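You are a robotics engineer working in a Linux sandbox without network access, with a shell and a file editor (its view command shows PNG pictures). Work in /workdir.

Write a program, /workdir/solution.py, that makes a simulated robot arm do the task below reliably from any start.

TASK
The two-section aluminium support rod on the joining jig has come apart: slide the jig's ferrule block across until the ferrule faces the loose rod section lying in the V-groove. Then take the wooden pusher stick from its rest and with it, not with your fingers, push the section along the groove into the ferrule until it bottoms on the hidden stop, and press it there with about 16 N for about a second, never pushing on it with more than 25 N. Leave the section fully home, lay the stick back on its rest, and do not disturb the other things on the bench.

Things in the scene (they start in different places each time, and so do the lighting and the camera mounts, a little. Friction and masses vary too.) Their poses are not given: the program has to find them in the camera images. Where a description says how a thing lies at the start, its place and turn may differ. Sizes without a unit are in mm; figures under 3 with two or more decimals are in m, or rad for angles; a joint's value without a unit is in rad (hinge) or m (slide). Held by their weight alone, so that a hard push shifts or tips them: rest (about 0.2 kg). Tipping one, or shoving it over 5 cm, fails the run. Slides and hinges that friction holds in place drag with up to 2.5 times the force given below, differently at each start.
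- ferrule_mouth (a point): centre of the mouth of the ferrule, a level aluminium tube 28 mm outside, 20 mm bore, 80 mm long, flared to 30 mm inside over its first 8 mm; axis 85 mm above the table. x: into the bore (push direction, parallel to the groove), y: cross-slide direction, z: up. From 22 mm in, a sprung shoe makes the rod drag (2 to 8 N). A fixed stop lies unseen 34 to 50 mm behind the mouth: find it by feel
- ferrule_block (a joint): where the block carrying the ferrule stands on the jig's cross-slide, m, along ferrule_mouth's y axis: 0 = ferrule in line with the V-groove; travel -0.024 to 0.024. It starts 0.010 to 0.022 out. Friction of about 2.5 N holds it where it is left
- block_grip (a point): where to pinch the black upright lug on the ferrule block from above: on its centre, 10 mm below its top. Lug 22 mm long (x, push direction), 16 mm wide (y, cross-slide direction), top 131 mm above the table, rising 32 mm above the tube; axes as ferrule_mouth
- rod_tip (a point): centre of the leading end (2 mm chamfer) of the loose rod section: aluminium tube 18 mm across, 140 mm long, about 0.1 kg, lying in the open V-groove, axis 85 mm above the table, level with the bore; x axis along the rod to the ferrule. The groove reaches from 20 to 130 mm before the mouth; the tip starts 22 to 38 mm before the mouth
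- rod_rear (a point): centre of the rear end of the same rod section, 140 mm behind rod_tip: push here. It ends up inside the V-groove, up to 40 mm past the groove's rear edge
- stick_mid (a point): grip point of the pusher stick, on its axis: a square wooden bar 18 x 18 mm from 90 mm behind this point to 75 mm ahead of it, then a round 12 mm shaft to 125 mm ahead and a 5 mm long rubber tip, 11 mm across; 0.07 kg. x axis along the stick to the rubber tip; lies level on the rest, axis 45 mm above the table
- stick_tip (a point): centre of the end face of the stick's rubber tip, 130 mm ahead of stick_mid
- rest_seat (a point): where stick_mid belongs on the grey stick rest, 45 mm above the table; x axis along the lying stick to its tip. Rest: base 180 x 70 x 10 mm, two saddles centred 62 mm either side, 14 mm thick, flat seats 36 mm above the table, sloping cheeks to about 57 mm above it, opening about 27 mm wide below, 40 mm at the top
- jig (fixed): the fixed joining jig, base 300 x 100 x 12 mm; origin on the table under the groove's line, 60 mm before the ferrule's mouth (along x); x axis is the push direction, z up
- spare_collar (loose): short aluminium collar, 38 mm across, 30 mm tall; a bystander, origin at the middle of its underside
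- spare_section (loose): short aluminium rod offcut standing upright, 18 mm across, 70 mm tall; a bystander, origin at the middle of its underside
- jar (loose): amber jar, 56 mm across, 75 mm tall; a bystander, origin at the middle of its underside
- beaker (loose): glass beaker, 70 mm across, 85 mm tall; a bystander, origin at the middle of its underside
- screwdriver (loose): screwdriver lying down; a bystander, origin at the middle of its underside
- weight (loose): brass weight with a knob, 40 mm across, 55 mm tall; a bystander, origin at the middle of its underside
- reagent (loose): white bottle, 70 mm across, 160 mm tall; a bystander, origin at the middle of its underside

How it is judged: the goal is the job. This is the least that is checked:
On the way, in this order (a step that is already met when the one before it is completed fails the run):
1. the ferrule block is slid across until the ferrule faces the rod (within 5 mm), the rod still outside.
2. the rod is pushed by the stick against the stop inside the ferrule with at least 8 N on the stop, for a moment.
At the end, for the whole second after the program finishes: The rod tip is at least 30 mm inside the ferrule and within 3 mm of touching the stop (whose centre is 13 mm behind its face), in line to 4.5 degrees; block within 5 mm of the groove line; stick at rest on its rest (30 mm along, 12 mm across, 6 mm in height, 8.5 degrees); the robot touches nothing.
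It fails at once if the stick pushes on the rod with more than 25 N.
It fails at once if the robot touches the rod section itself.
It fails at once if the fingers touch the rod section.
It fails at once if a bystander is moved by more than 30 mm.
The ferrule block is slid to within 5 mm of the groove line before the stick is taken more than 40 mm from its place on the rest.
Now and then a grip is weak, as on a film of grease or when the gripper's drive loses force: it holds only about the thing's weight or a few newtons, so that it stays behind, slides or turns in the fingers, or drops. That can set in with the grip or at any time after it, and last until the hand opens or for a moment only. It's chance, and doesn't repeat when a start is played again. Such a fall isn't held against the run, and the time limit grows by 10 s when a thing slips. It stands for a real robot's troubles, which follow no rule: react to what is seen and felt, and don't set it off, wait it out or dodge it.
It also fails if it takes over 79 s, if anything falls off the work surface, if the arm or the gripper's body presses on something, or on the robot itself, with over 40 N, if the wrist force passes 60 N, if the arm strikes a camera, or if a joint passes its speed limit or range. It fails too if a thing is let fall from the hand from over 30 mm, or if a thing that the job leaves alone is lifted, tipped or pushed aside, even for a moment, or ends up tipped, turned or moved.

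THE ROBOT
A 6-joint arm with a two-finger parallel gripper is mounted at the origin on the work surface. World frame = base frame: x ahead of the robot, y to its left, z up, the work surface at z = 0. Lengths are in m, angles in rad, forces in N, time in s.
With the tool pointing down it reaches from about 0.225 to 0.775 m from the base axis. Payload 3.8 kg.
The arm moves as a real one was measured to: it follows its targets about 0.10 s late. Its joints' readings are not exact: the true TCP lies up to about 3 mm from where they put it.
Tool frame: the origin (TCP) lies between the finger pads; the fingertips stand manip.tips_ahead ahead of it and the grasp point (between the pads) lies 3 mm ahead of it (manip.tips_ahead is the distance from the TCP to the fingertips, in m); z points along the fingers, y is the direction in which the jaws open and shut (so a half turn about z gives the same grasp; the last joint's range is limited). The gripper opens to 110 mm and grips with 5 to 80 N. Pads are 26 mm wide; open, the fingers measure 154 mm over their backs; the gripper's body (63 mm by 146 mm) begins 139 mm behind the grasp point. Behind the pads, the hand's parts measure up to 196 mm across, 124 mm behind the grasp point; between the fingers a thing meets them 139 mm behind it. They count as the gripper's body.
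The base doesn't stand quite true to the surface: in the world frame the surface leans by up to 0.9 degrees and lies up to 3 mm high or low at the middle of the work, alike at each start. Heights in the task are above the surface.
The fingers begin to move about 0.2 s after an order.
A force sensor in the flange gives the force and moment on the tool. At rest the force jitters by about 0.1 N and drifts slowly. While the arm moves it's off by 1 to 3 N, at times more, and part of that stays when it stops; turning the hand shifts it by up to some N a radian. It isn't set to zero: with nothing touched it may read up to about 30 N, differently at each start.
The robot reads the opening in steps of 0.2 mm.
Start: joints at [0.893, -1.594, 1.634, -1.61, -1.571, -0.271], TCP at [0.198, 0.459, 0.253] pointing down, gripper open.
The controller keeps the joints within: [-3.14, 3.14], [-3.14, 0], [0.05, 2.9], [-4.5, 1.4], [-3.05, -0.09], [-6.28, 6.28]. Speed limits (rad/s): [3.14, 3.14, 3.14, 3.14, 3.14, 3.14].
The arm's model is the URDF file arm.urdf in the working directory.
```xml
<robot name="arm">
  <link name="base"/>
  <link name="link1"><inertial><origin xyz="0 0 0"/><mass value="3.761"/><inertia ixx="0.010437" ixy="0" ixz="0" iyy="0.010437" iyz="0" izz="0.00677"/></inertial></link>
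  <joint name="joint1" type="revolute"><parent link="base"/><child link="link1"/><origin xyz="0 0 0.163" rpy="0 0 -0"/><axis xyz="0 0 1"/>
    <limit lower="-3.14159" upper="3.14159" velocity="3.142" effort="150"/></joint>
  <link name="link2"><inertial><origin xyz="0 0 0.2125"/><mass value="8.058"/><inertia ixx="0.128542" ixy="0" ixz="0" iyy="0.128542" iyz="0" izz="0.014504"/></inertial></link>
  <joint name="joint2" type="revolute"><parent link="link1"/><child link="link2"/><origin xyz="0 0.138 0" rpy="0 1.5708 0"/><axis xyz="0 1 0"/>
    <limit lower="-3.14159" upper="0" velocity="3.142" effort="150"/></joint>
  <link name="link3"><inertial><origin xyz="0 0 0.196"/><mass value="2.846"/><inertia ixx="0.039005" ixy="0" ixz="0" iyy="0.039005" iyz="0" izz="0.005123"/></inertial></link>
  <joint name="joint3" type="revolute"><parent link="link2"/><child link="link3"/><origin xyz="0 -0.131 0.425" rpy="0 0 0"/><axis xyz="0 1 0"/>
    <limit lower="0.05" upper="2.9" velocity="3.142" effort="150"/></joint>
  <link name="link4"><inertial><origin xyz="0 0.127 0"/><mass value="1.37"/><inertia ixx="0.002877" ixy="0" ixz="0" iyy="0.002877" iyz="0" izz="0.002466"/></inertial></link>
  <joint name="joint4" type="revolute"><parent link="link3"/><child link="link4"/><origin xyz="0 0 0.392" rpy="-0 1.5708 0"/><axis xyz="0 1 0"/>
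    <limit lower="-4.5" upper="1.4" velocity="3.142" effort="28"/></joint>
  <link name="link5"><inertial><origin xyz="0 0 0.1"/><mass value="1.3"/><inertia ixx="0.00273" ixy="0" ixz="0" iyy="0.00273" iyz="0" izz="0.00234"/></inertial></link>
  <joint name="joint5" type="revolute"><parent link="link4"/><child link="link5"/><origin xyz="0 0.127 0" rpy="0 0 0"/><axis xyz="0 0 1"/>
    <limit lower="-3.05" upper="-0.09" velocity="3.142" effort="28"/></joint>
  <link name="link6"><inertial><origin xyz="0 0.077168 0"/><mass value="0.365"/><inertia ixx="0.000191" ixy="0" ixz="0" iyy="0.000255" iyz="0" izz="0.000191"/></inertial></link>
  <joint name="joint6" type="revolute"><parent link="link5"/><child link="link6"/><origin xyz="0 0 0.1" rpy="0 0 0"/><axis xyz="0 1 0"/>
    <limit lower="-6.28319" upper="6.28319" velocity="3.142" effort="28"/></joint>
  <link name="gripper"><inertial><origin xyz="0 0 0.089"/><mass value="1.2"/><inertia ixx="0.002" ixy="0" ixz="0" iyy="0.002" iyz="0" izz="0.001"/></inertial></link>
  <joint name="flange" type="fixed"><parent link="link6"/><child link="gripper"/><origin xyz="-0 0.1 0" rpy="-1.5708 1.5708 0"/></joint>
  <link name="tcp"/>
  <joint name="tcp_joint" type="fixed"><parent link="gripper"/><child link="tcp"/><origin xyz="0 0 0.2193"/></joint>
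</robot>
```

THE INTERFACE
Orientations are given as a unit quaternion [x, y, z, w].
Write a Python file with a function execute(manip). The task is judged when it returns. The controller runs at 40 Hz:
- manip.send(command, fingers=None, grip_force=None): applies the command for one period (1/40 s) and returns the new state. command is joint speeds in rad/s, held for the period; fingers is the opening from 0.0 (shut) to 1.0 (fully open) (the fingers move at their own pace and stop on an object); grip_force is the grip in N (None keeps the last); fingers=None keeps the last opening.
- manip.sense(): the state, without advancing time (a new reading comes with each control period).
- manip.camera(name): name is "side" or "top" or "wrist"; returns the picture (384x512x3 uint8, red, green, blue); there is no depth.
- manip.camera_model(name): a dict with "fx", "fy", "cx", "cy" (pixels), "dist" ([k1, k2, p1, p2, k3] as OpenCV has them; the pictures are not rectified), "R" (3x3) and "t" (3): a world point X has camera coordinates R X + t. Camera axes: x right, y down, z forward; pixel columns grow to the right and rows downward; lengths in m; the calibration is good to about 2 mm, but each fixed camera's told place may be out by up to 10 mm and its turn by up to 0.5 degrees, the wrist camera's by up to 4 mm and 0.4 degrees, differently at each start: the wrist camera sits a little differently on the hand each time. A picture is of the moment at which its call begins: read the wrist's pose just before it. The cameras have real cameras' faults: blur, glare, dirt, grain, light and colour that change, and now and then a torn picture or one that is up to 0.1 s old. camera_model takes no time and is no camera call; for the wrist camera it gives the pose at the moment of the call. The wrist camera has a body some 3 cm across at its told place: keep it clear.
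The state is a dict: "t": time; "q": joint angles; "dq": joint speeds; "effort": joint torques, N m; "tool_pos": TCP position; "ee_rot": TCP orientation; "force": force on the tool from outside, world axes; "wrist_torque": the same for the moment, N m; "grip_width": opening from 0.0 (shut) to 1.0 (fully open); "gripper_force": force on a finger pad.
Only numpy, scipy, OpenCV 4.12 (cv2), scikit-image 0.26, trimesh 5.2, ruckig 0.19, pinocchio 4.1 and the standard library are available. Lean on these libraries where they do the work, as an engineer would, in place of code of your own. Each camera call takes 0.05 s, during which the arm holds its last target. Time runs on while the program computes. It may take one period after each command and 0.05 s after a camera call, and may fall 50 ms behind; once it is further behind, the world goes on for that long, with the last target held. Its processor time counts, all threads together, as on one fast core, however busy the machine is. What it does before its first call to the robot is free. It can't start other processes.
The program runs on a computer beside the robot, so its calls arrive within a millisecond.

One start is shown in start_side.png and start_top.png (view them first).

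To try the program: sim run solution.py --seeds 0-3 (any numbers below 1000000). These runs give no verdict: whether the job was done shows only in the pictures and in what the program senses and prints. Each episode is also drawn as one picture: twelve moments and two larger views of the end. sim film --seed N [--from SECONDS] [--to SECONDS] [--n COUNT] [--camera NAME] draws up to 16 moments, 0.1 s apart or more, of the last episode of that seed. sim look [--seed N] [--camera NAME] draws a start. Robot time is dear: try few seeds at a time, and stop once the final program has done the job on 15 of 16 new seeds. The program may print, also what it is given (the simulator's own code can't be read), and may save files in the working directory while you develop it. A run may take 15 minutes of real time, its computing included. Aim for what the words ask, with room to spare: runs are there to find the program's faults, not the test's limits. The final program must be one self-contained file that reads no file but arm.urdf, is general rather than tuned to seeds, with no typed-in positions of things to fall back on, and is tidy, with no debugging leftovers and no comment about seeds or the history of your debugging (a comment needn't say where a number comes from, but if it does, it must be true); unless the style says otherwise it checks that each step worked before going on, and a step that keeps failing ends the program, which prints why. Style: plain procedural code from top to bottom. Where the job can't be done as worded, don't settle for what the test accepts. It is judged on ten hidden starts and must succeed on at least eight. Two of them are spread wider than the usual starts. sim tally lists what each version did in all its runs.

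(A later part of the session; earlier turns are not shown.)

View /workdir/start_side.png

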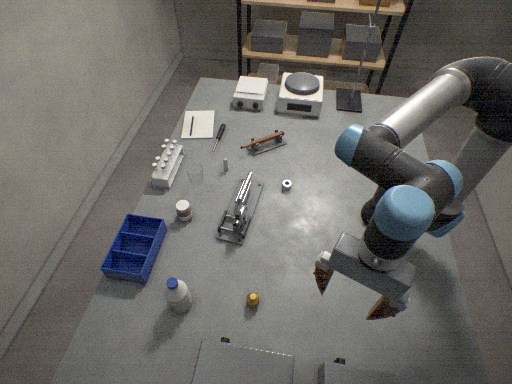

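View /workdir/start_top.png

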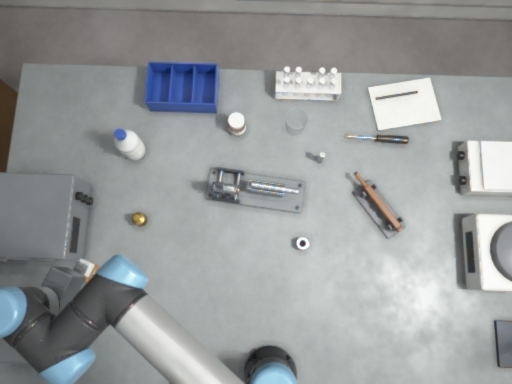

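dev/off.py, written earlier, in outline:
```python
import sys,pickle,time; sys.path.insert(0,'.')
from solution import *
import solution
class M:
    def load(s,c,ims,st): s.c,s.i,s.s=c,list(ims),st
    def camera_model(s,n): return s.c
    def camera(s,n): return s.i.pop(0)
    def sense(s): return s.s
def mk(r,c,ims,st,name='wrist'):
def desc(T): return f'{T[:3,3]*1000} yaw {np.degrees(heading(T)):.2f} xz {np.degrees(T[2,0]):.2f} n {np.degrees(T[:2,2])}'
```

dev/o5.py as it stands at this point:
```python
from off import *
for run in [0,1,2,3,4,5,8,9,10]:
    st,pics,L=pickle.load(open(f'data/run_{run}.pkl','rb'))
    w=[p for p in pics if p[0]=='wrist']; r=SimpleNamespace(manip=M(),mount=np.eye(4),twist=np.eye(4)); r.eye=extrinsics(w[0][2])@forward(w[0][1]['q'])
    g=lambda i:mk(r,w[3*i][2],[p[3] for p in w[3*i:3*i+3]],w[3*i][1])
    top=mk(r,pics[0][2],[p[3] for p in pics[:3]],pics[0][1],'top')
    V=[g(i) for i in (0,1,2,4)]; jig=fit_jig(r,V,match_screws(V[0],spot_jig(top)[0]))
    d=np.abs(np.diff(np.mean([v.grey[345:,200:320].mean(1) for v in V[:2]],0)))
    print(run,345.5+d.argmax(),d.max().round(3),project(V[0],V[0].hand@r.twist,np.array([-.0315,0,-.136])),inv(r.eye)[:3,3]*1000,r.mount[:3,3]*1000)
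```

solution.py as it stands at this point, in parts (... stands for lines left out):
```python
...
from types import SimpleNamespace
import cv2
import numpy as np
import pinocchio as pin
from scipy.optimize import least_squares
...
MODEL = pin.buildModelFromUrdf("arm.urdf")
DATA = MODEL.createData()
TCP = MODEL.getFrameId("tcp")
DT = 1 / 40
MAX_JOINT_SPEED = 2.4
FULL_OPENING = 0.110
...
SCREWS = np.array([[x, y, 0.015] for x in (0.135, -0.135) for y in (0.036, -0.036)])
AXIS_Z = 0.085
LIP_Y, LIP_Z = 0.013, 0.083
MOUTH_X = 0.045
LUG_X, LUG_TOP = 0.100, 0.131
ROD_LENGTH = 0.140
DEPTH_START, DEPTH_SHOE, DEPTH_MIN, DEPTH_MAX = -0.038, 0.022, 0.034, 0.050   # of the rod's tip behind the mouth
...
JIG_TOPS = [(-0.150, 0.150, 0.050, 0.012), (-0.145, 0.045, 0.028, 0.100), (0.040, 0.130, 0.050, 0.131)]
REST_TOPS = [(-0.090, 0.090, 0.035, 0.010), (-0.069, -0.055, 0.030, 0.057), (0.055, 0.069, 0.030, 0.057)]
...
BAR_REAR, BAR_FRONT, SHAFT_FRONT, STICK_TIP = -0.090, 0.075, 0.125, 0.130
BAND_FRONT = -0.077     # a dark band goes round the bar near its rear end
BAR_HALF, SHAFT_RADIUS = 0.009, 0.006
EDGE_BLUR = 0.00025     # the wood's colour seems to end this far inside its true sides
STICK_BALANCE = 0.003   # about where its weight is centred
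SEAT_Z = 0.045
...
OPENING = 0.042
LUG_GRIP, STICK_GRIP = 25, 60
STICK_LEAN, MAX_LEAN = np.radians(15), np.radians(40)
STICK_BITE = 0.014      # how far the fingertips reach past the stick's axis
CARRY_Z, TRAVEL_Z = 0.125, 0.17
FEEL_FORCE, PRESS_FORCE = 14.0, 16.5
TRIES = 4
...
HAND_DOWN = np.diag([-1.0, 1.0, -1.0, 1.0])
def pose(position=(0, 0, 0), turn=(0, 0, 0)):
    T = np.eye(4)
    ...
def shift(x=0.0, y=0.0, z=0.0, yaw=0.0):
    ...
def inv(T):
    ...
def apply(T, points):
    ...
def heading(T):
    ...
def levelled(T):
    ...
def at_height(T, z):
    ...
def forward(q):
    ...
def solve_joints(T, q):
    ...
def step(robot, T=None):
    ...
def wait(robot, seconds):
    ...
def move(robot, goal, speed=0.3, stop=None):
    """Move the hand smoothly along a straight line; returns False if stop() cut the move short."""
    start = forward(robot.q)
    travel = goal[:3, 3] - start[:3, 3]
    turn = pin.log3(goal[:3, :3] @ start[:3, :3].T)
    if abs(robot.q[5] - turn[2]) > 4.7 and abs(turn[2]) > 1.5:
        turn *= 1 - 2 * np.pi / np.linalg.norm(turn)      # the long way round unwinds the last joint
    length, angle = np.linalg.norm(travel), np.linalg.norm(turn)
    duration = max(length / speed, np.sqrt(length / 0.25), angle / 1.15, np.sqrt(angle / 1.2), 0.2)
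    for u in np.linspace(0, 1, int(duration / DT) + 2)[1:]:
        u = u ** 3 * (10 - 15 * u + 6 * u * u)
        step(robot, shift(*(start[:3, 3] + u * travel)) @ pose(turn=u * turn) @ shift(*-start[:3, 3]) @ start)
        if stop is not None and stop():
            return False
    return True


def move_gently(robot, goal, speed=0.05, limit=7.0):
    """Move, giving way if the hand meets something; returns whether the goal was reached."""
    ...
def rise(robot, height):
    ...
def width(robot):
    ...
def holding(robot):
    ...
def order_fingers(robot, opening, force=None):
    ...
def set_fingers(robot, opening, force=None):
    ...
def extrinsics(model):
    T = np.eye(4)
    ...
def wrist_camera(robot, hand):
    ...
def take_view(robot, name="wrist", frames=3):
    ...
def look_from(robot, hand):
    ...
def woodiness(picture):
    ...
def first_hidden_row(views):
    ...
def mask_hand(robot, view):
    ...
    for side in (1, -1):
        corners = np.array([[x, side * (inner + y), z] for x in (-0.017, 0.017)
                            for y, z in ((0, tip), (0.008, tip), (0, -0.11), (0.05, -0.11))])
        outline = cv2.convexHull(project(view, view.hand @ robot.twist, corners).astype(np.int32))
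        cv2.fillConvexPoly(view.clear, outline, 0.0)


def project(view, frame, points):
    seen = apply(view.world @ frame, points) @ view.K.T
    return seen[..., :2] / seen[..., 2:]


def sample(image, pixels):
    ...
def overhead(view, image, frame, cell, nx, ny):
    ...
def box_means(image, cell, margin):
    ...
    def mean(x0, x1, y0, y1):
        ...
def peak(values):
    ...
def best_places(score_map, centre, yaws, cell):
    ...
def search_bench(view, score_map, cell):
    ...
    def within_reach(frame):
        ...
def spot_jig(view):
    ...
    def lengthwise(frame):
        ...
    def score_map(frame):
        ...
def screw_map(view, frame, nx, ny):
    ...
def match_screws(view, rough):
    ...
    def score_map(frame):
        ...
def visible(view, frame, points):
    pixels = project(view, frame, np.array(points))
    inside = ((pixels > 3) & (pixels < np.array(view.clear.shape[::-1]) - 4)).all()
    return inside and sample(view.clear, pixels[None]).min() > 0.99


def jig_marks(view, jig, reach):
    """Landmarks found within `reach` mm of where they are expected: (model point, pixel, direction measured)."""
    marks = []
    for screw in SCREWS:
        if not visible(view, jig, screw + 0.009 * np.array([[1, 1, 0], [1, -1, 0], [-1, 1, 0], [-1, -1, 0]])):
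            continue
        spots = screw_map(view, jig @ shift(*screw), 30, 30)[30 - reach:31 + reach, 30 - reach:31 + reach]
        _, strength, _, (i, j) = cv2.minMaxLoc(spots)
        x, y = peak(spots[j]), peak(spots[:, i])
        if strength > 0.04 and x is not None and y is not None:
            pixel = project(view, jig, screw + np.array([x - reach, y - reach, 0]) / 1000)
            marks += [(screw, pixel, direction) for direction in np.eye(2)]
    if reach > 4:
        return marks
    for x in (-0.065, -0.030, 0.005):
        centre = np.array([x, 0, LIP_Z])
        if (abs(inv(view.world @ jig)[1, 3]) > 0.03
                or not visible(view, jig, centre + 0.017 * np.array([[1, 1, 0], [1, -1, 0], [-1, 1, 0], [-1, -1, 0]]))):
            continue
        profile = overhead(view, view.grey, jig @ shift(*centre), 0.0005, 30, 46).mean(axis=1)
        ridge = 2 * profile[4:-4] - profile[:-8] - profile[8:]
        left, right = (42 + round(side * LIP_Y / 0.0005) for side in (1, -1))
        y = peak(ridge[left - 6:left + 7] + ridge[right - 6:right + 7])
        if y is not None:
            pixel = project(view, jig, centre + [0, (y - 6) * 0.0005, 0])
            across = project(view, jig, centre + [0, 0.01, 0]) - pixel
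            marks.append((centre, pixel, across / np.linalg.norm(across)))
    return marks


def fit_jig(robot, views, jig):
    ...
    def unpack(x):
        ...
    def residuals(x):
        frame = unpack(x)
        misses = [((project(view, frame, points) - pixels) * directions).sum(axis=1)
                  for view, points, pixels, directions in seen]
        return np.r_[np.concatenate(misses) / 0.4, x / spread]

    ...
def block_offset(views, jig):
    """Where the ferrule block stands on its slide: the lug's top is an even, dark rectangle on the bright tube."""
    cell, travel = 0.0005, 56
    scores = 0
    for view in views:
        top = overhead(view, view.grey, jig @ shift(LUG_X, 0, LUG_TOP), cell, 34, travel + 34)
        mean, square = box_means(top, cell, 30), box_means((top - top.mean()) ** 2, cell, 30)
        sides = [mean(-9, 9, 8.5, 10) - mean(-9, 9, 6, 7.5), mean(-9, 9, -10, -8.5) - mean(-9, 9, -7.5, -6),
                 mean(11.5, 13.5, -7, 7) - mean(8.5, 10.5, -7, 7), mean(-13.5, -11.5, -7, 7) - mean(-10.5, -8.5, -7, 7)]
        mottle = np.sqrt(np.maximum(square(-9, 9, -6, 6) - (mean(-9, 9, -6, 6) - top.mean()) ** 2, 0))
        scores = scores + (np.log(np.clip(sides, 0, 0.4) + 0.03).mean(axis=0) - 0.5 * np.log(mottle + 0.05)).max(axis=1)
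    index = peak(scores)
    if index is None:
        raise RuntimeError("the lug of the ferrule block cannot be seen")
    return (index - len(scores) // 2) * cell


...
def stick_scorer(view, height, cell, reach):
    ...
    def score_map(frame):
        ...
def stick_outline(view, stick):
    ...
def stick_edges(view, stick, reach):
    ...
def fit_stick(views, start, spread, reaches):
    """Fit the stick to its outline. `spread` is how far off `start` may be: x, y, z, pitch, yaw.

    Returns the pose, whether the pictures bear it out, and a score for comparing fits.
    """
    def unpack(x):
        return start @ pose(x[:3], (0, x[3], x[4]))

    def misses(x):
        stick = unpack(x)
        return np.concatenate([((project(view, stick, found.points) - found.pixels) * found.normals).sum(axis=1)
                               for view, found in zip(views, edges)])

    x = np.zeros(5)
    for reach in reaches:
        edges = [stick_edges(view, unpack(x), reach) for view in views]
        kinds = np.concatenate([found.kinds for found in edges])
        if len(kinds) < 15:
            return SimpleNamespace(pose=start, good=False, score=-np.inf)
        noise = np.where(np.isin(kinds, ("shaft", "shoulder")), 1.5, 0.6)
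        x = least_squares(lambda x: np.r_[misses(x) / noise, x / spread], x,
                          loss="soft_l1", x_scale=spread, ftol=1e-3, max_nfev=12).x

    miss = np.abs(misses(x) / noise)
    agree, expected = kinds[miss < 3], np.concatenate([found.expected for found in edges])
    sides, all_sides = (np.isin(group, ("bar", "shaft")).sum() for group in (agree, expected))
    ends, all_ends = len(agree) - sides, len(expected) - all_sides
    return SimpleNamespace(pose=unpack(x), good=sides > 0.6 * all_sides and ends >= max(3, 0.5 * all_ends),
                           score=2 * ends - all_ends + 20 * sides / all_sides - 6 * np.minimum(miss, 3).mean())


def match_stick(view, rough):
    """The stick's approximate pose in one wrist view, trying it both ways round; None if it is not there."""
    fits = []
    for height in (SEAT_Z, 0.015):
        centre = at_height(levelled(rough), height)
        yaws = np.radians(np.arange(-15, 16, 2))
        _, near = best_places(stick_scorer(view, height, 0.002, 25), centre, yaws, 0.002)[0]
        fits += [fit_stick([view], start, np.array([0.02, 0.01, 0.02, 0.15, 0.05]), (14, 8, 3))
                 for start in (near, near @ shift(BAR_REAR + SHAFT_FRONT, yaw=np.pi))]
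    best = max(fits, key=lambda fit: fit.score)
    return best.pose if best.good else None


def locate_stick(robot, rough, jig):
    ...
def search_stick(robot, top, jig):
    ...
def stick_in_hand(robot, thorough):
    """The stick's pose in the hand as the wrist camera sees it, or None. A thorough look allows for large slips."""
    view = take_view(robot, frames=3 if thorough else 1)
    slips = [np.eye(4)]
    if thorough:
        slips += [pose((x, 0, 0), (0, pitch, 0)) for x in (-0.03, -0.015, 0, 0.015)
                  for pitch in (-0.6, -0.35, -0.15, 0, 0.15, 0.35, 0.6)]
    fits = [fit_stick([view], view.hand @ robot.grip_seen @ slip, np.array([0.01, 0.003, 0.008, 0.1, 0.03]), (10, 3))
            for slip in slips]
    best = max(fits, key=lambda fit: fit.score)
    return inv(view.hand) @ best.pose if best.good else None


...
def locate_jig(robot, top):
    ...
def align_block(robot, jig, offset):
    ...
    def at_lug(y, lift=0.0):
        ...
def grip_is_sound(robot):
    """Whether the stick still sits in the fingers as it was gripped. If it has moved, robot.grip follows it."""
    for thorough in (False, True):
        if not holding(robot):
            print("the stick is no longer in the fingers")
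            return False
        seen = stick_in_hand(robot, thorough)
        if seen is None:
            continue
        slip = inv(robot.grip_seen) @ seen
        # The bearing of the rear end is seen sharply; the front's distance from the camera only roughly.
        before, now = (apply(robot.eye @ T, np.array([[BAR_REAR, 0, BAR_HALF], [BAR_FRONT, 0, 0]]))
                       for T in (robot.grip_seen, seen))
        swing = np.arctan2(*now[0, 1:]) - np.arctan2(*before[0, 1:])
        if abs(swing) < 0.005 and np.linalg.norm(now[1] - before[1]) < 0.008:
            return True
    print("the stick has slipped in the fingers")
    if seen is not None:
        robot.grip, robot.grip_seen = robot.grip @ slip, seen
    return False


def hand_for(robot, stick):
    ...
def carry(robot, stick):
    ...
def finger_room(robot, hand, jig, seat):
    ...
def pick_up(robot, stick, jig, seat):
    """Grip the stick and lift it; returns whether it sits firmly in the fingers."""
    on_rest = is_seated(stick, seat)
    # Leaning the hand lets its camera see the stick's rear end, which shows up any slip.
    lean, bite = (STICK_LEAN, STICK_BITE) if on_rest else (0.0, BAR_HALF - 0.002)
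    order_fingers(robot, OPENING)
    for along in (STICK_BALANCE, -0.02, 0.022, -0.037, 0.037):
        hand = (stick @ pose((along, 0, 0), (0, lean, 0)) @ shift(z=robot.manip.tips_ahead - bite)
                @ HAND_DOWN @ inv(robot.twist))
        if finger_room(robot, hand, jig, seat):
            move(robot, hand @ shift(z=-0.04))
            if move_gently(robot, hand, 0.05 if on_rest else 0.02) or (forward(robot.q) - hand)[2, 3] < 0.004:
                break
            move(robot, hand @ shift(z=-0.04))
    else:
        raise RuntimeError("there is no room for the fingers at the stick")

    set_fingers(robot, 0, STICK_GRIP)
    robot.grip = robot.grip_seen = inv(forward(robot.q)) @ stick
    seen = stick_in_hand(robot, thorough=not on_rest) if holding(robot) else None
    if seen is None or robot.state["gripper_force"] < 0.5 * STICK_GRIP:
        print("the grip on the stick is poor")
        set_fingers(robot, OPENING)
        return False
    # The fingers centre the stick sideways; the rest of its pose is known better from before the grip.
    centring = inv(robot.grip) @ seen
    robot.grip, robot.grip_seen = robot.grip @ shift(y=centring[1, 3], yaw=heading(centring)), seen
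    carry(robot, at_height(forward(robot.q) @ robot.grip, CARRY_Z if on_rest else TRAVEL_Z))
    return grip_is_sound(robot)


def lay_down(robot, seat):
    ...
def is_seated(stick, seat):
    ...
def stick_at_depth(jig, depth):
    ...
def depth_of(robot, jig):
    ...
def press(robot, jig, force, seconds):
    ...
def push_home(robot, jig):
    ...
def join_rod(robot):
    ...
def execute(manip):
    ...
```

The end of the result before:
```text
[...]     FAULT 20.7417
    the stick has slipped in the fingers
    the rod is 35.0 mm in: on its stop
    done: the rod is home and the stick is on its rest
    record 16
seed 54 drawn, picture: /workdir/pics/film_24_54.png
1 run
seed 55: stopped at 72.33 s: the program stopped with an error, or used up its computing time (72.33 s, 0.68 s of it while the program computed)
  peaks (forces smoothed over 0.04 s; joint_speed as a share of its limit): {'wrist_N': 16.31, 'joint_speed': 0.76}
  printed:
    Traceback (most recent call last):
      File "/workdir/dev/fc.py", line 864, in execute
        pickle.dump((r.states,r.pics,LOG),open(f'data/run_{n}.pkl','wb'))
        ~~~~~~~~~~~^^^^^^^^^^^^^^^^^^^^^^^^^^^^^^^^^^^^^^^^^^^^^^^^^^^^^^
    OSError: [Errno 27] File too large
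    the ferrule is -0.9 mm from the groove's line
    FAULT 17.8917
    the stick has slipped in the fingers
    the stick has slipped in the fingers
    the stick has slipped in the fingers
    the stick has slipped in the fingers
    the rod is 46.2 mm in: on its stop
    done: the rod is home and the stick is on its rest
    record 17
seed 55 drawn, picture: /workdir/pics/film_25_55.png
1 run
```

```bash
cd /workdir; sim film --seed 55 --from 17.5 --to 47 --n 16 --camera wrist; sim film --seed 55 --from 17.5 --to 32 --n 16 --camera side; ls -t pics | head -2
```

```text
picture: /workdir/pics/part_0_55.png
picture: /workdir/pics/part_1_55.png
part_1_55.png
part_0_55.png
```

View /workdir/pics/part_0_55.png

View /workdir/pics/part_1_55.png

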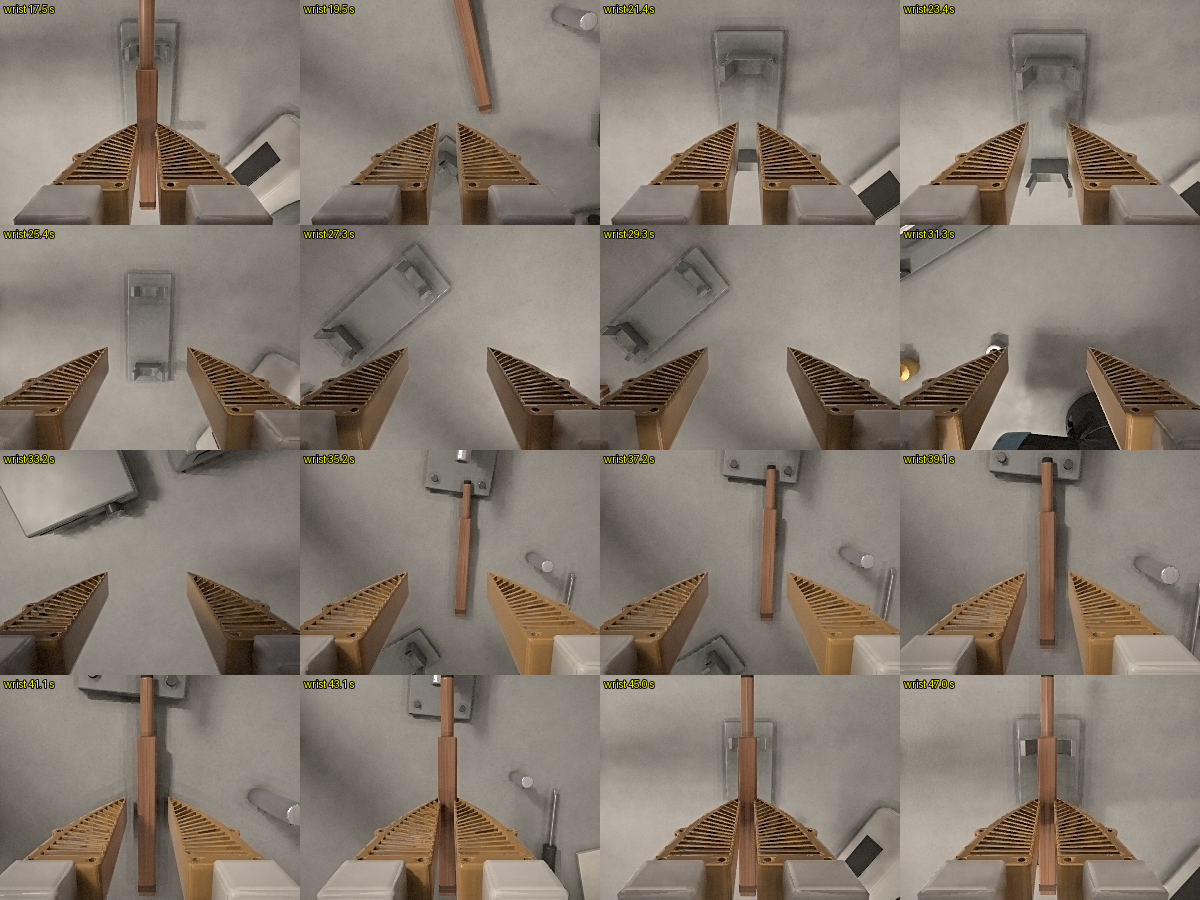

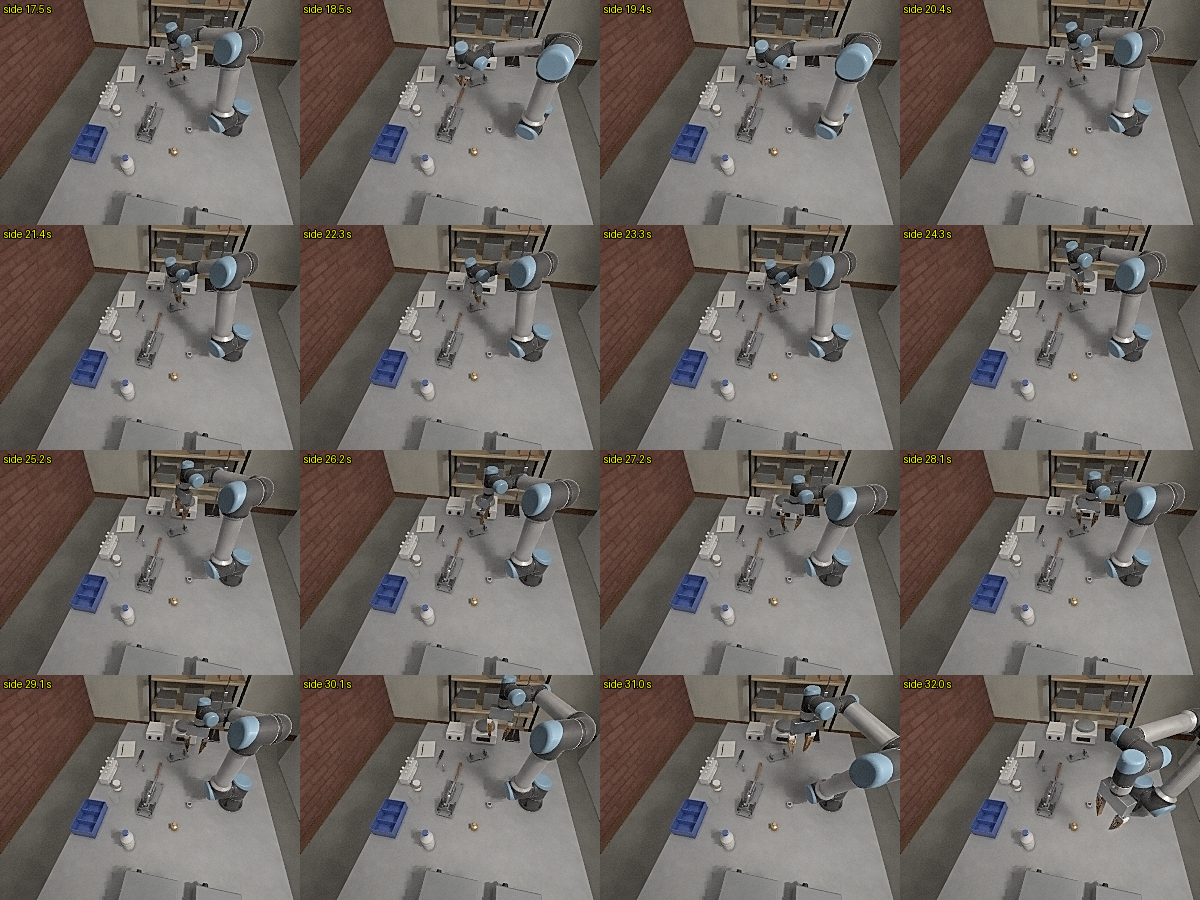

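```bash
cd /workdir; rm data/run_17.pkl; cp solution.py dev/prev.py; python3 - <<'E'
s=open('solution.py').read()
def rep(a,b):
    global s
    assert s.count(a)==1,(s.count(a),a); s=s.replace(a,b)
rep('''    return SimpleNamespace(pose=unpack(x), good=sides > 0.6 * all_sides and ends >= max(3, 0.5 * all_ends),
''','''    middle = np.linspace([BAR_REAR, 0, BAR_HALF], [BAR_FRONT, 0, BAR_HALF], 20)
    wooden = all(np.median(sample(view.wood * view.clear, project(view, unpack(x), middle)[None])) > 0.08
                 for view in views)
    return SimpleNamespace(pose=unpack(x), good=wooden and sides > 0.6 * all_sides and ends >= max(3, 0.5 * all_ends),
''')
rep('''    best = max(fits, key=lambda fit: fit.score)
    return best.pose if best.good else None
''','''    fits = [fit for fit in fits if fit.good and -0.015 < fit.pose[2, 3] < 0.12]
    return max(fits, key=lambda fit: fit.score).pose if fits else None
''')
rep('''    # Leaning the hand lets its camera see the stick's rear end, which shows up any slip.
    lean, bite = (STICK_LEAN, STICK_BITE) if on_rest else (0.0, BAR_HALF - 0.002)
''','''    # The camera must see the stick's rear end, which shows up any slip. On the rest the hand leans for that;
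    # on the bench, where the fingertips have no room to lean, it grips further back.
    lean, bite = (STICK_LEAN, STICK_BITE) if on_rest else (0.0, BAR_HALF - 0.002)
    places = [STICK_BALANCE] * 2 if on_rest else [-0.015, -0.035, 0.005, 0.022, 0.037]
''')
rep("for along in (STICK_BALANCE, -0.02, 0.022, -0.037, 0.037):","for along in places:")
rep('''    for x in (-0.065, -0.030, 0.005):
''','''    # Seen from above, the V-groove's two lips are thin bright lines.
    for x in (-0.065, -0.030, 0.005):
''')
rep('''        scores = scores + (np.log(np.clip(sides, 0, 0.4) + 0.03).mean(axis=0) - 0.5 * np.log(mottle + 0.05)).max(axis=1)
''','''        likeness = np.log(np.clip(sides, 0, 0.4) + 0.03).mean(axis=0) - 0.5 * np.log(mottle + 0.05)
        scores = scores + likeness.max(axis=1)
''')
rep('''    marks = []
    for screw''','''    marks = []
    square = np.array([[1, 1, 0], [1, -1, 0], [-1, 1, 0], [-1, -1, 0]])
    for screw''')
rep("screw + 0.009 * np.array([[1, 1, 0], [1, -1, 0], [-1, 1, 0], [-1, -1, 0]])","screw + 0.009 * square")
rep('''        if (abs(inv(view.world @ jig)[1, 3]) > 0.03
                or not visible(view, jig, centre + 0.017 * np.array([[1, 1, 0], [1, -1, 0], [-1, 1, 0], [-1, -1, 0]]))):''','''        if abs(inv(view.world @ jig)[1, 3]) > 0.03 or not visible(view, jig, centre + 0.017 * square):''')
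rep("project(view, frame, np.array(points))","project(view, frame, points)")
open('solution.py','w').write(s)
E
cat > dev/o6.py <<'E'
from off import *
import prev
for run in [1,2,3,4,5,8,9,10,11,12,13,14,15,16]:
    st,pics,L=pickle.load(open(f'data/run_{run}.pkl','rb'))
    w=[p for p in pics if p[0]=='wrist']; r=SimpleNamespace(manip=M(),mount=np.eye(4),twist=np.eye(4),hidden_row=384); r.eye=extrinsics(w[0][2])@forward(w[0][1]['q'])
    g=lambda i:mk(r,w[3*i][2],[p[3] for p in w[3*i:3*i+3]],w[3*i][1])
    neg=[(prev.match_stick(v,v.hand@HAND_DOWN) is not None,match_stick(v,v.hand@HAND_DOWN) is not None) for v in map(g,range(5))]
    v=g(5); pos=[match_stick(v,v.hand@HAND_DOWN@shift(yaw=a)) for a in (0,np.pi)]
    G=inv(pose((.003,0,0),(0,STICK_LEAN,0))@shift(z=.008)@HAND_DOWN); lv=[]
    for n,s,c,p in w[21:40]:
        if s['gripper_force']>50:
            v=mk(r,c,[p],s); lv.append(np.median(sample(v.wood*v.clear,project(v,v.hand@G,np.linspace([BAR_REAR,0,BAR_HALF],[BAR_FRONT,0,BAR_HALF],20))[None])))
    print(run,'false pos old/new',np.sum(neg,0),'true',[None if p is None else round(np.degrees(heading(p))) for p in pos],'in-hand wood min',min(lv).round(2))
E
python3 dev/o6.py
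```

```text
1 false pos old/new [1 0] true [47, 47] in-hand wood min 0.22
2 false pos old/new [0 0] true [54, 54] in-hand wood min 0.26
3 false pos old/new [0 0] true [36, 36] in-hand wood min 0.29
4 false pos old/new [0 0] true [29, 29] in-hand wood min 0.33
5 false pos old/new [0 0] true [18, 18] in-hand wood min 0.24
8 false pos old/new [0 0] true [22, 22] in-hand wood min 0.28
9 false pos old/new [0 0] true [51, 51] in-hand wood min 0.31
10 false pos old/new [0 0] true [20, 20] in-hand wood min 0.28
11 false pos old/new [0 0] true [43, 43] in-hand wood min 0.28
12 false pos old/new [0 0] true [60, 60] in-hand wood min 0.26
13 false pos old/new [0 0] true [41, 41] in-hand wood min 0.29
14 false pos old/new [0 0] true [18, 18] in-hand wood min 0.3
15 false pos old/new [0 0] true [45, 45] in-hand wood min 0.13
16 false pos old/new [0 0] true [26, 26] in-hand wood min 0.31
```

```bash
cd /workdir; cat > dev/o7.py <<'E'
from off import *
d=pickle.load(open('data/p0.pkl','rb')); poses=pickle.load(open('data/poses.pkl','rb')); r=SimpleNamespace(manip=M()); out=[]
for i,b in poses.items():
    v=mk(r,d['top'][0],[cv2.imread(f'pics/look_{i}.png')[...,::-1].copy()],d['s'],'top'); J=spot_jig(v)[0]; S=search_bench(v,stick_scorer(v,.045,.004,135),.004)[0]
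    out.append((i,round(np.hypot(*(J[:2,3]-b[1:3]))*1000),round(np.degrees(heading(J))),round(S[1,3],2).item(),round(np.degrees(heading(S)))))
print(out)
E
python3 dev/o7.py
cp solution.py dev/fa.py; cat >> dev/fa.py <<'E'

_execute=execute
class W:
    def __init__(s,m): s.m=m; s.n=0
    def __getattr__(s,a): return getattr(s.m,a)
    def send(s,c,**k):
        if s.n or s.m.sense()['gripper_force']>50: s.n+=1
        if s.n==250: k=dict(fingers=0.24); print('FAULT')
        return s.m.send(c,**k)
def execute(m): _execute(W(m))
E
sim run dev/fa.py --seeds 56; sim run solution.py --seeds 200-203
```

```text
[(1, 10, 102, -0.19, 54), (2, 5, 84, -0.39, 54), (3, 5, 90, -0.27, 42), (4, 1, 72, -0.34, 48), (5, 6, 90, -0.26, 66), (6, 8, 84, -0.37, 60), (8, 5, 78, -0.21, 30), (9, 2, 102, -0.25, 30), (10, 3, 102, -0.42, 54), (11, 487, 78, -0.35, 48), (12, 2, 78, -0.42, 24), (13, 4, 84, -0.3, 30), (14, 3, 84, -0.3, 36), (15, 15, 96, -0.33, 48), (16, 4, 78, -0.4, 54), (17, 1, 84, -0.29, 42), (18, 3, 84, -0.35, -120), (19, 2, 78, -0.25, 54), (20, 2, 78, -0.26, 42), (21, 5, 90, -0.34, 18), (22, 3, 90, -0.34, 36), (23, 2, 96, -0.33, 30), (24, 5, 78, -0.21, 36), (25, 1, 90, -0.25, 18), (26, 3, 84, -0.32, 48), (27, 7, 90, -0.32, 36), (28, 3, 90, -0.32, 54), (29, 1, 72, -0.18, 12), (30, 10, 84, -0.34, 48), (31, 6, 90, -0.25, 30), (32, 11, 96, -0.17, 30), (33, 1, 84, -0.38, 60), (34, 3, 84, -0.27, 30), (35, 8, 96, -0.34, 24), (36, 9, 102, -0.25, 30), (37, 5, 102, -0.42, 66)]
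seed 56: ran (68.42 s, 0.89 s of it while the program computed)
  peaks (forces smoothed over 0.04 s; joint_speed as a share of its limit): {'wrist_N': 16.33, 'joint_speed': 0.69}
  printed:
    the ferrule is -0.2 mm from the groove's line
    FAULT
    the stick is no longer in the fingers
    the rod is 39.3 mm in: on its stop
    done: the rod is home and the stick is on its rest
seed 56 drawn, picture: /workdir/pics/film_26_56.png
1 run
seed 200: ran (37.68 s, 0.42 s of it while the program computed)
  peaks (forces smoothed over 0.04 s; joint_speed as a share of its limit): {'wrist_N': 16.26, 'joint_speed': 0.69}
  printed:
    the ferrule is -1.4 mm from the groove's line
    the rod is 44.4 mm in: on its stop
    done: the rod is home and the stick is on its rest
seed 201: ran (54.2 s, 0.57 s of it while the program computed)
  peaks (forces smoothed over 0.04 s; joint_speed as a share of its limit): {'wrist_N': 16.97, 'joint_speed': 0.69}
  printed:
    the ferrule is 0.3 mm from the groove's line
    the stick has slipped in the fingers
    the rod is 42.6 mm in: on its stop
    done: the rod is home and the stick is on its rest
seed 202: ran (37.43 s, 0.45 s of it while the program computed)
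  peaks (forces smoothed over 0.04 s; joint_speed as a share of its limit): {'wrist_N': 16.67, 'joint_speed': 0.69}
  printed:
    the ferrule is 0.4 mm from the groove's line
    the rod is 41.9 mm in: on its stop
    done: the rod is home and the stick is on its rest
seed 203: ran (37.28 s, 0.45 s of it while the program computed)
  peaks (forces smoothed over 0.04 s; joint_speed as a share of its limit): {'wrist_N': 16.64, 'joint_speed': 0.69}
  printed:
    the ferrule is -1.1 mm from the groove's line
    the rod is 47.7 mm in: on its stop
    done: the rod is home and the stick is on its rest
seed 200 drawn, picture: /workdir/pics/film_30_200.png
seed 201 drawn, picture: /workdir/pics/film_30_201.png
seed 202 drawn, picture: /workdir/pics/film_30_202.png
seed 203 drawn, picture: /workdir/pics/film_30_203.png
4 run
```

```bash
cd /workdir; sim film --seed 201 --from 16 --to 31 --n 16 --camera wrist; sim run solution.py --seeds 204-207; sim run solution.py --seeds 17
```

View /workdir/pics/part_2_201.png

```text
picture: /workdir/pics/part_2_201.png
seed 204: ran (36.67 s, 0.37 s of it while the program computed)
  peaks (forces smoothed over 0.04 s; joint_speed as a share of its limit): {'wrist_N': 16.23, 'joint_speed': 0.69}
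  printed:
    the ferrule is -0.2 mm from the groove's line
    the rod is 38.7 mm in: on its stop
    done: the rod is home and the stick is on its rest
seed 205: ran (48.58 s, 0.85 s of it while the program computed)
  peaks (forces smoothed over 0.04 s; joint_speed as a share of its limit): {'wrist_N': 16.28, 'joint_speed': 0.69}
  printed:
    the ferrule is -0.0 mm from the groove's line
    the stick has slipped in the fingers
    the rod is 37.7 mm in: on its stop
    done: the rod is home and the stick is on its rest
seed 206: ran (39.71 s, 0.43 s of it while the program computed)
  peaks (forces smoothed over 0.04 s; joint_speed as a share of its limit): {'wrist_N': 16.55, 'joint_speed': 0.76}
  printed:
    the ferrule is -0.8 mm from the groove's line
    the rod is 35.6 mm in: on its stop
    done: the rod is home and the stick is on its rest
seed 207: ran (37.33 s, 0.45 s of it while the program computed)
  peaks (forces smoothed over 0.04 s; joint_speed as a share of its limit): {'wrist_N': 16.35, 'joint_speed': 0.69}
  printed:
    the ferrule is 0.1 mm from the groove's line
    the rod is 42.6 mm in: on its stop
    done: the rod is home and the stick is on its rest
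seed 204 drawn, picture: /workdir/pics/film_34_204.png
seed 205 drawn, picture: /workdir/pics/film_34_205.png
seed 206 drawn, picture: /workdir/pics/film_34_206.png
seed 207 drawn, picture: /workdir/pics/film_34_207.png
4 run
seed 17: ran (40.32 s, 0.34 s of it while the program computed)
  peaks (forces smoothed over 0.04 s; joint_speed as a share of its limit): {'wrist_N': 16.11, 'joint_speed': 0.76}
  printed:
    the ferrule is -0.1 mm from the groove's line
    the rod is 42.8 mm in: on its stop
    done: the rod is home and the stick is on its rest
seed 17 drawn, picture: /workdir/pics/film_35_17.png
1 run
```

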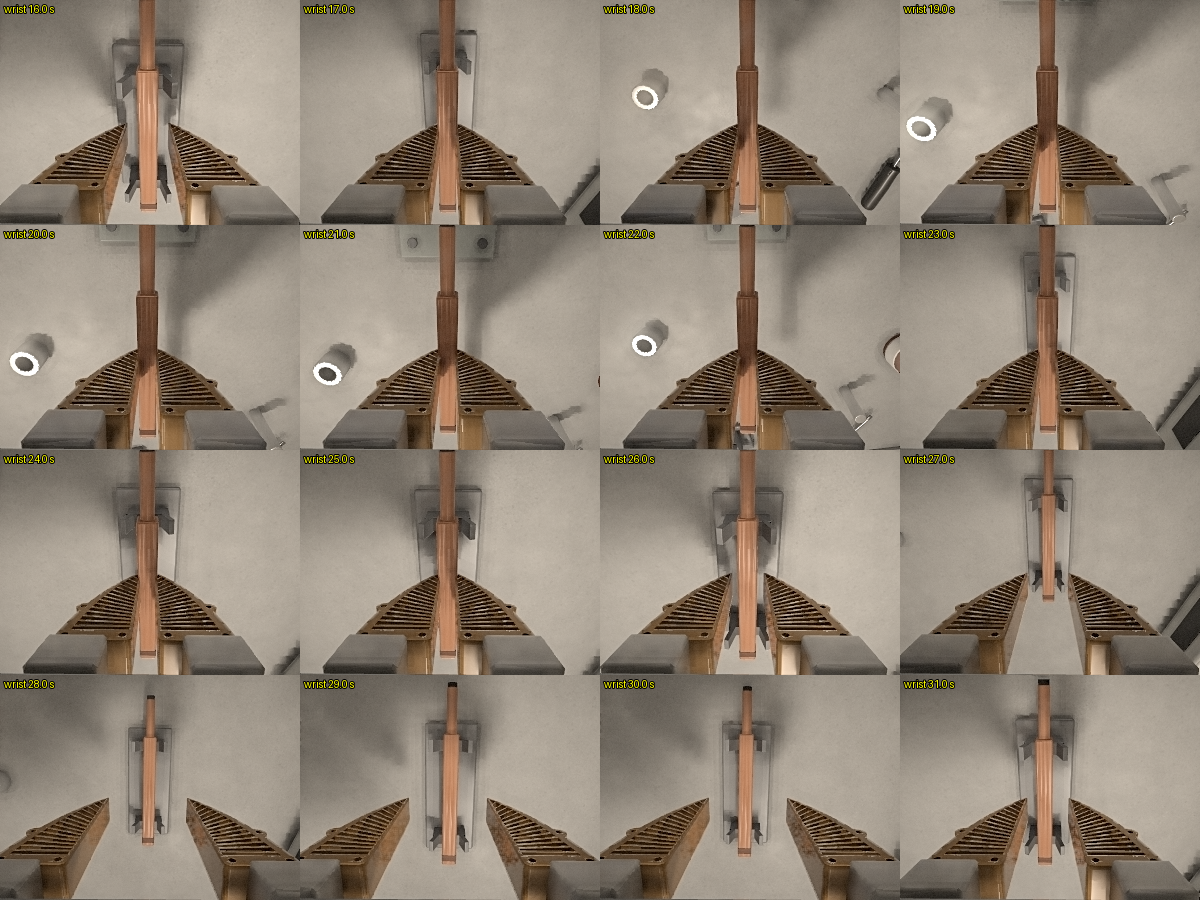

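```bash
cd /workdir; cp solution.py dev/v_a.py; python3 - <<'E'
s=open('solution.py').read()
s=s.replace('''        if seen is None:
            continue
        slip =''','''        if seen is None:
            print("   unseen", robot.state["t"], thorough)
            continue
        slip =''')
s=s.replace('''            return True
    print("the stick has slipped in the fingers")
''','''            return True
        print("   suspect", round(robot.state["t"], 2), thorough, round(swing * 1000, 1), (now[1] - before[1]) * 1000, robot.state["gripper_force"], width(robot))
    print("the stick has slipped in the fingers")
    raise RuntimeError("dev stop")
''')
open('dev/t.py','w').write(s+open('dev/wrap.py').read())
E
sim run dev/t.py --seeds 201; sim run dev/t.py --seeds 205
```

```text
seed 201: ran (37.09 s, 0.42 s of it while the program computed)
  peaks (forces smoothed over 0.04 s; joint_speed as a share of its limit): {'wrist_N': 16.57, 'joint_speed': 0.69}
  printed:
    the ferrule is 0.2 mm from the groove's line
    the rod is 42.5 mm in: on its stop
    done: the rod is home and the stick is on its rest
    record 17
seed 201 drawn, picture: /workdir/pics/film_36_201.png
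1 run
seed 205: ran (35.49 s, 0.47 s of it while the program computed)
  peaks (forces smoothed over 0.04 s; joint_speed as a share of its limit): {'wrist_N': 16.2, 'joint_speed': 0.69}
  printed:
    the ferrule is 0.0 mm from the groove's line
    the rod is 37.5 mm in: on its stop
    done: the rod is home and the stick is on its rest
    record 18
seed 205 drawn, picture: /workdir/pics/film_37_205.png
1 run
```

```bash
cd /workdir; cat > dev/o8.py <<'E'
from off import *
import solution as so
for run in [2,3,5,6,7,11,12,13,14,17,18]:
    st,pics,L=pickle.load(open(f'data/run_{run}.pkl','rb'))
    w=[p for p in pics if p[0]=='wrist']; r=SimpleNamespace(manip=M(),mount=np.eye(4),twist=np.eye(4),hidden_row=384); r.eye=extrinsics(w[0][2])@forward(w[0][1]['q'])
    g=lambda i:mk(r,w[3*i][2],[p[3] for p in w[3*i:3*i+3]],w[3*i][1])
    top=mk(r,pics[0][2],[p[3] for p in pics[:3]],pics[0][1],'top')
    V=[g(i) for i in (0,1,2,4)]; r.hidden_row=first_hidden_row(V[:2]); fit_jig(r,V,match_screws(V[0],spot_jig(top)[0]))
    r.grip=r.grip_seen=inv(pose((.003,0,0),(0,STICK_LEAN,0))@shift(z=.008)@HAND_DOWN@inv(r.twist))
    H=[]
    for x in w[21:]:
        if x[1]['gripper_force']>50: H.append(x)
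        elif H: break
    def look(x,th):
        r.manip.load(x[2],[x[3]]*3,x[1]); r.state=x[1]; return stick_in_hand(r,th)
    r.grip_seen=look(H[0],False); res={}
    for th in (False,True):
        o=[]
        for x in H[1::3 if th else 1]:
            seen=look(x,th)
            if seen is None: o.append([99,99,99,99]); continue
            b,n=(apply(r.eye@T,np.array([[BAR_REAR,0,BAR_HALF],[BAR_FRONT,0,0]])) for T in (r.grip_seen,seen))
            o.append([(np.arctan2(*n[0,1:])-np.arctan2(*b[0,1:]))*1000,*(n[1]-b[1])[1:]*1000,np.linalg.norm(n[1]-b[1])*1000])
        res[th]=np.abs(o).max(0)
    print(run,r.hidden_row,len(H),'max swing, front along, front depth, front total: quick',res[False],'thorough',res[True])
E
python3 dev/o8.py
```

```text
2 384 26 max swing, front along, front depth, front total: quick [1.03 1.88 1.81 1.97] thorough [1.03 1.57 2.01 2.09]
3 384 16 max swing, front along, front depth, front total: quick [1.68 1.66 5.1  5.35] thorough [1.3  1.97 7.23 7.25]
5 374 15 max swing, front along, front depth, front total: quick [0.6  2.94 0.94 2.95] thorough [0.76 2.97 2.46 3.85]
6 384 26 max swing, front along, front depth, front total: quick [1.12 1.18 2.59 2.83] thorough [1.2  3.24 5.17 6.1 ]
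7 374 28 max swing, front along, front depth, front total: quick [0.35 4.14 1.86 4.33] thorough [0.73 4.03 2.45 4.68]
11 384 29 max swing, front along, front depth, front total: quick [1.18 3.39 2.61 3.43] thorough [1.12 3.49 2.02 3.63]
12 384 26 max swing, front along, front depth, front total: quick [0.7  2.46 2.44 3.06] thorough [0.43 3.44 2.22 3.47]
13 363 27 max swing, front along, front depth, front total: quick [3.01 3.47 4.   4.73] thorough [2.6  3.13 4.51 5.08]
14 384 28 max swing, front along, front depth, front total: quick [0.74 2.69 5.31 5.38] thorough [0.59 2.82 4.66 5.45]
17 384 27 max swing, front along, front depth, front total: quick [1.31 4.85 6.07 7.77] thorough [1.05 4.98 6.38 6.43]
18 375 25 max swing, front along, front depth, front total: quick [0.97 0.71 2.   2.06] thorough [1.07 1.72 2.58 3.03]
```

```bash
cd /workdir; sed -i 's/np.linalg.norm(now\[1\] - before\[1\]) < 0.008/np.linalg.norm(now[1] - before[1]) < 0.014/' solution.py; diff dev/v_a.py solution.py; awk 'length>120' solution.py; grep -n "LOG\|PROBE\|seed" solution.py; sim run solution.py --seeds 300-303 | grep -v drawn;  sim run solution.py --seeds 304-307 | grep -v drawn
```

```text
647c647
<         if abs(swing) < 0.005 and np.linalg.norm(now[1] - before[1]) < 0.008:
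---
>         if abs(swing) < 0.005 and np.linalg.norm(now[1] - before[1]) < 0.014:
seed 300: ran (37.63 s, 0.41 s of it while the program computed)
  peaks (forces smoothed over 0.04 s; joint_speed as a share of its limit): {'wrist_N': 16.71, 'joint_speed': 0.69}
  printed:
    the ferrule is -0.5 mm from the groove's line
    the rod is 47.3 mm in: on its stop
    done: the rod is home and the stick is on its rest
seed 301: ran (38.93 s, 0.76 s of it while the program computed)
  peaks (forces smoothed over 0.04 s; joint_speed as a share of its limit): {'wrist_N': 16.41, 'joint_speed': 0.69}
  printed:
    the ferrule is -0.7 mm from the groove's line
    the rod is 52.8 mm in: on its stop
    the stick has slipped in the fingers
    done: the rod is home and the stick is on its rest
seed 302: ran (37.33 s, 0.43 s of it while the program computed)
  peaks (forces smoothed over 0.04 s; joint_speed as a share of its limit): {'wrist_N': 16.21, 'joint_speed': 0.68}
  printed:
    the ferrule is -0.9 mm from the groove's line
    the rod is 38.6 mm in: on its stop
    done: the rod is home and the stick is on its rest
seed 303: ran (35.84 s, 0.57 s of it while the program computed)
  peaks (forces smoothed over 0.04 s; joint_speed as a share of its limit): {'wrist_N': 16.6, 'joint_speed': 0.69}
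  printed:
    the ferrule is 0.1 mm from the groove's line
    the rod is 37.1 mm in: on its stop
    done: the rod is home and the stick is on its rest
4 run
seed 304: ran (38.18 s, 0.48 s of it while the program computed)
  peaks (forces smoothed over 0.04 s; joint_speed as a share of its limit): {'wrist_N': 16.56, 'joint_speed': 0.69}
  printed:
    the ferrule is 0.6 mm from the groove's line
    the rod is 48.5 mm in: on its stop
    done: the rod is home and the stick is on its rest
seed 305: ran (38.73 s, 0.43 s of it while the program computed)
  peaks (forces smoothed over 0.04 s; joint_speed as a share of its limit): {'wrist_N': 16.6, 'joint_speed': 0.69}
  printed:
    the ferrule is -0.5 mm from the groove's line
    the rod is 45.7 mm in: on its stop
    done: the rod is home and the stick is on its rest
seed 306: ran (38.26 s, 0.48 s of it while the program computed)
  peaks (forces smoothed over 0.04 s; joint_speed as a share of its limit): {'wrist_N': 16.21, 'joint_speed': 0.69}
  printed:
    the ferrule is 0.8 mm from the groove's line
    the rod is 48.2 mm in: on its stop
    done: the rod is home and the stick is on its rest
seed 307: ran (7.28 s, 0.31 s of it while the program computed)
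  peaks (forces smoothed over 0.04 s; joint_speed as a share of its limit): {'wrist_N': 1.6, 'joint_speed': 0.68}
  printed:
    stopped: the views of the jig do not agree
4 run
```

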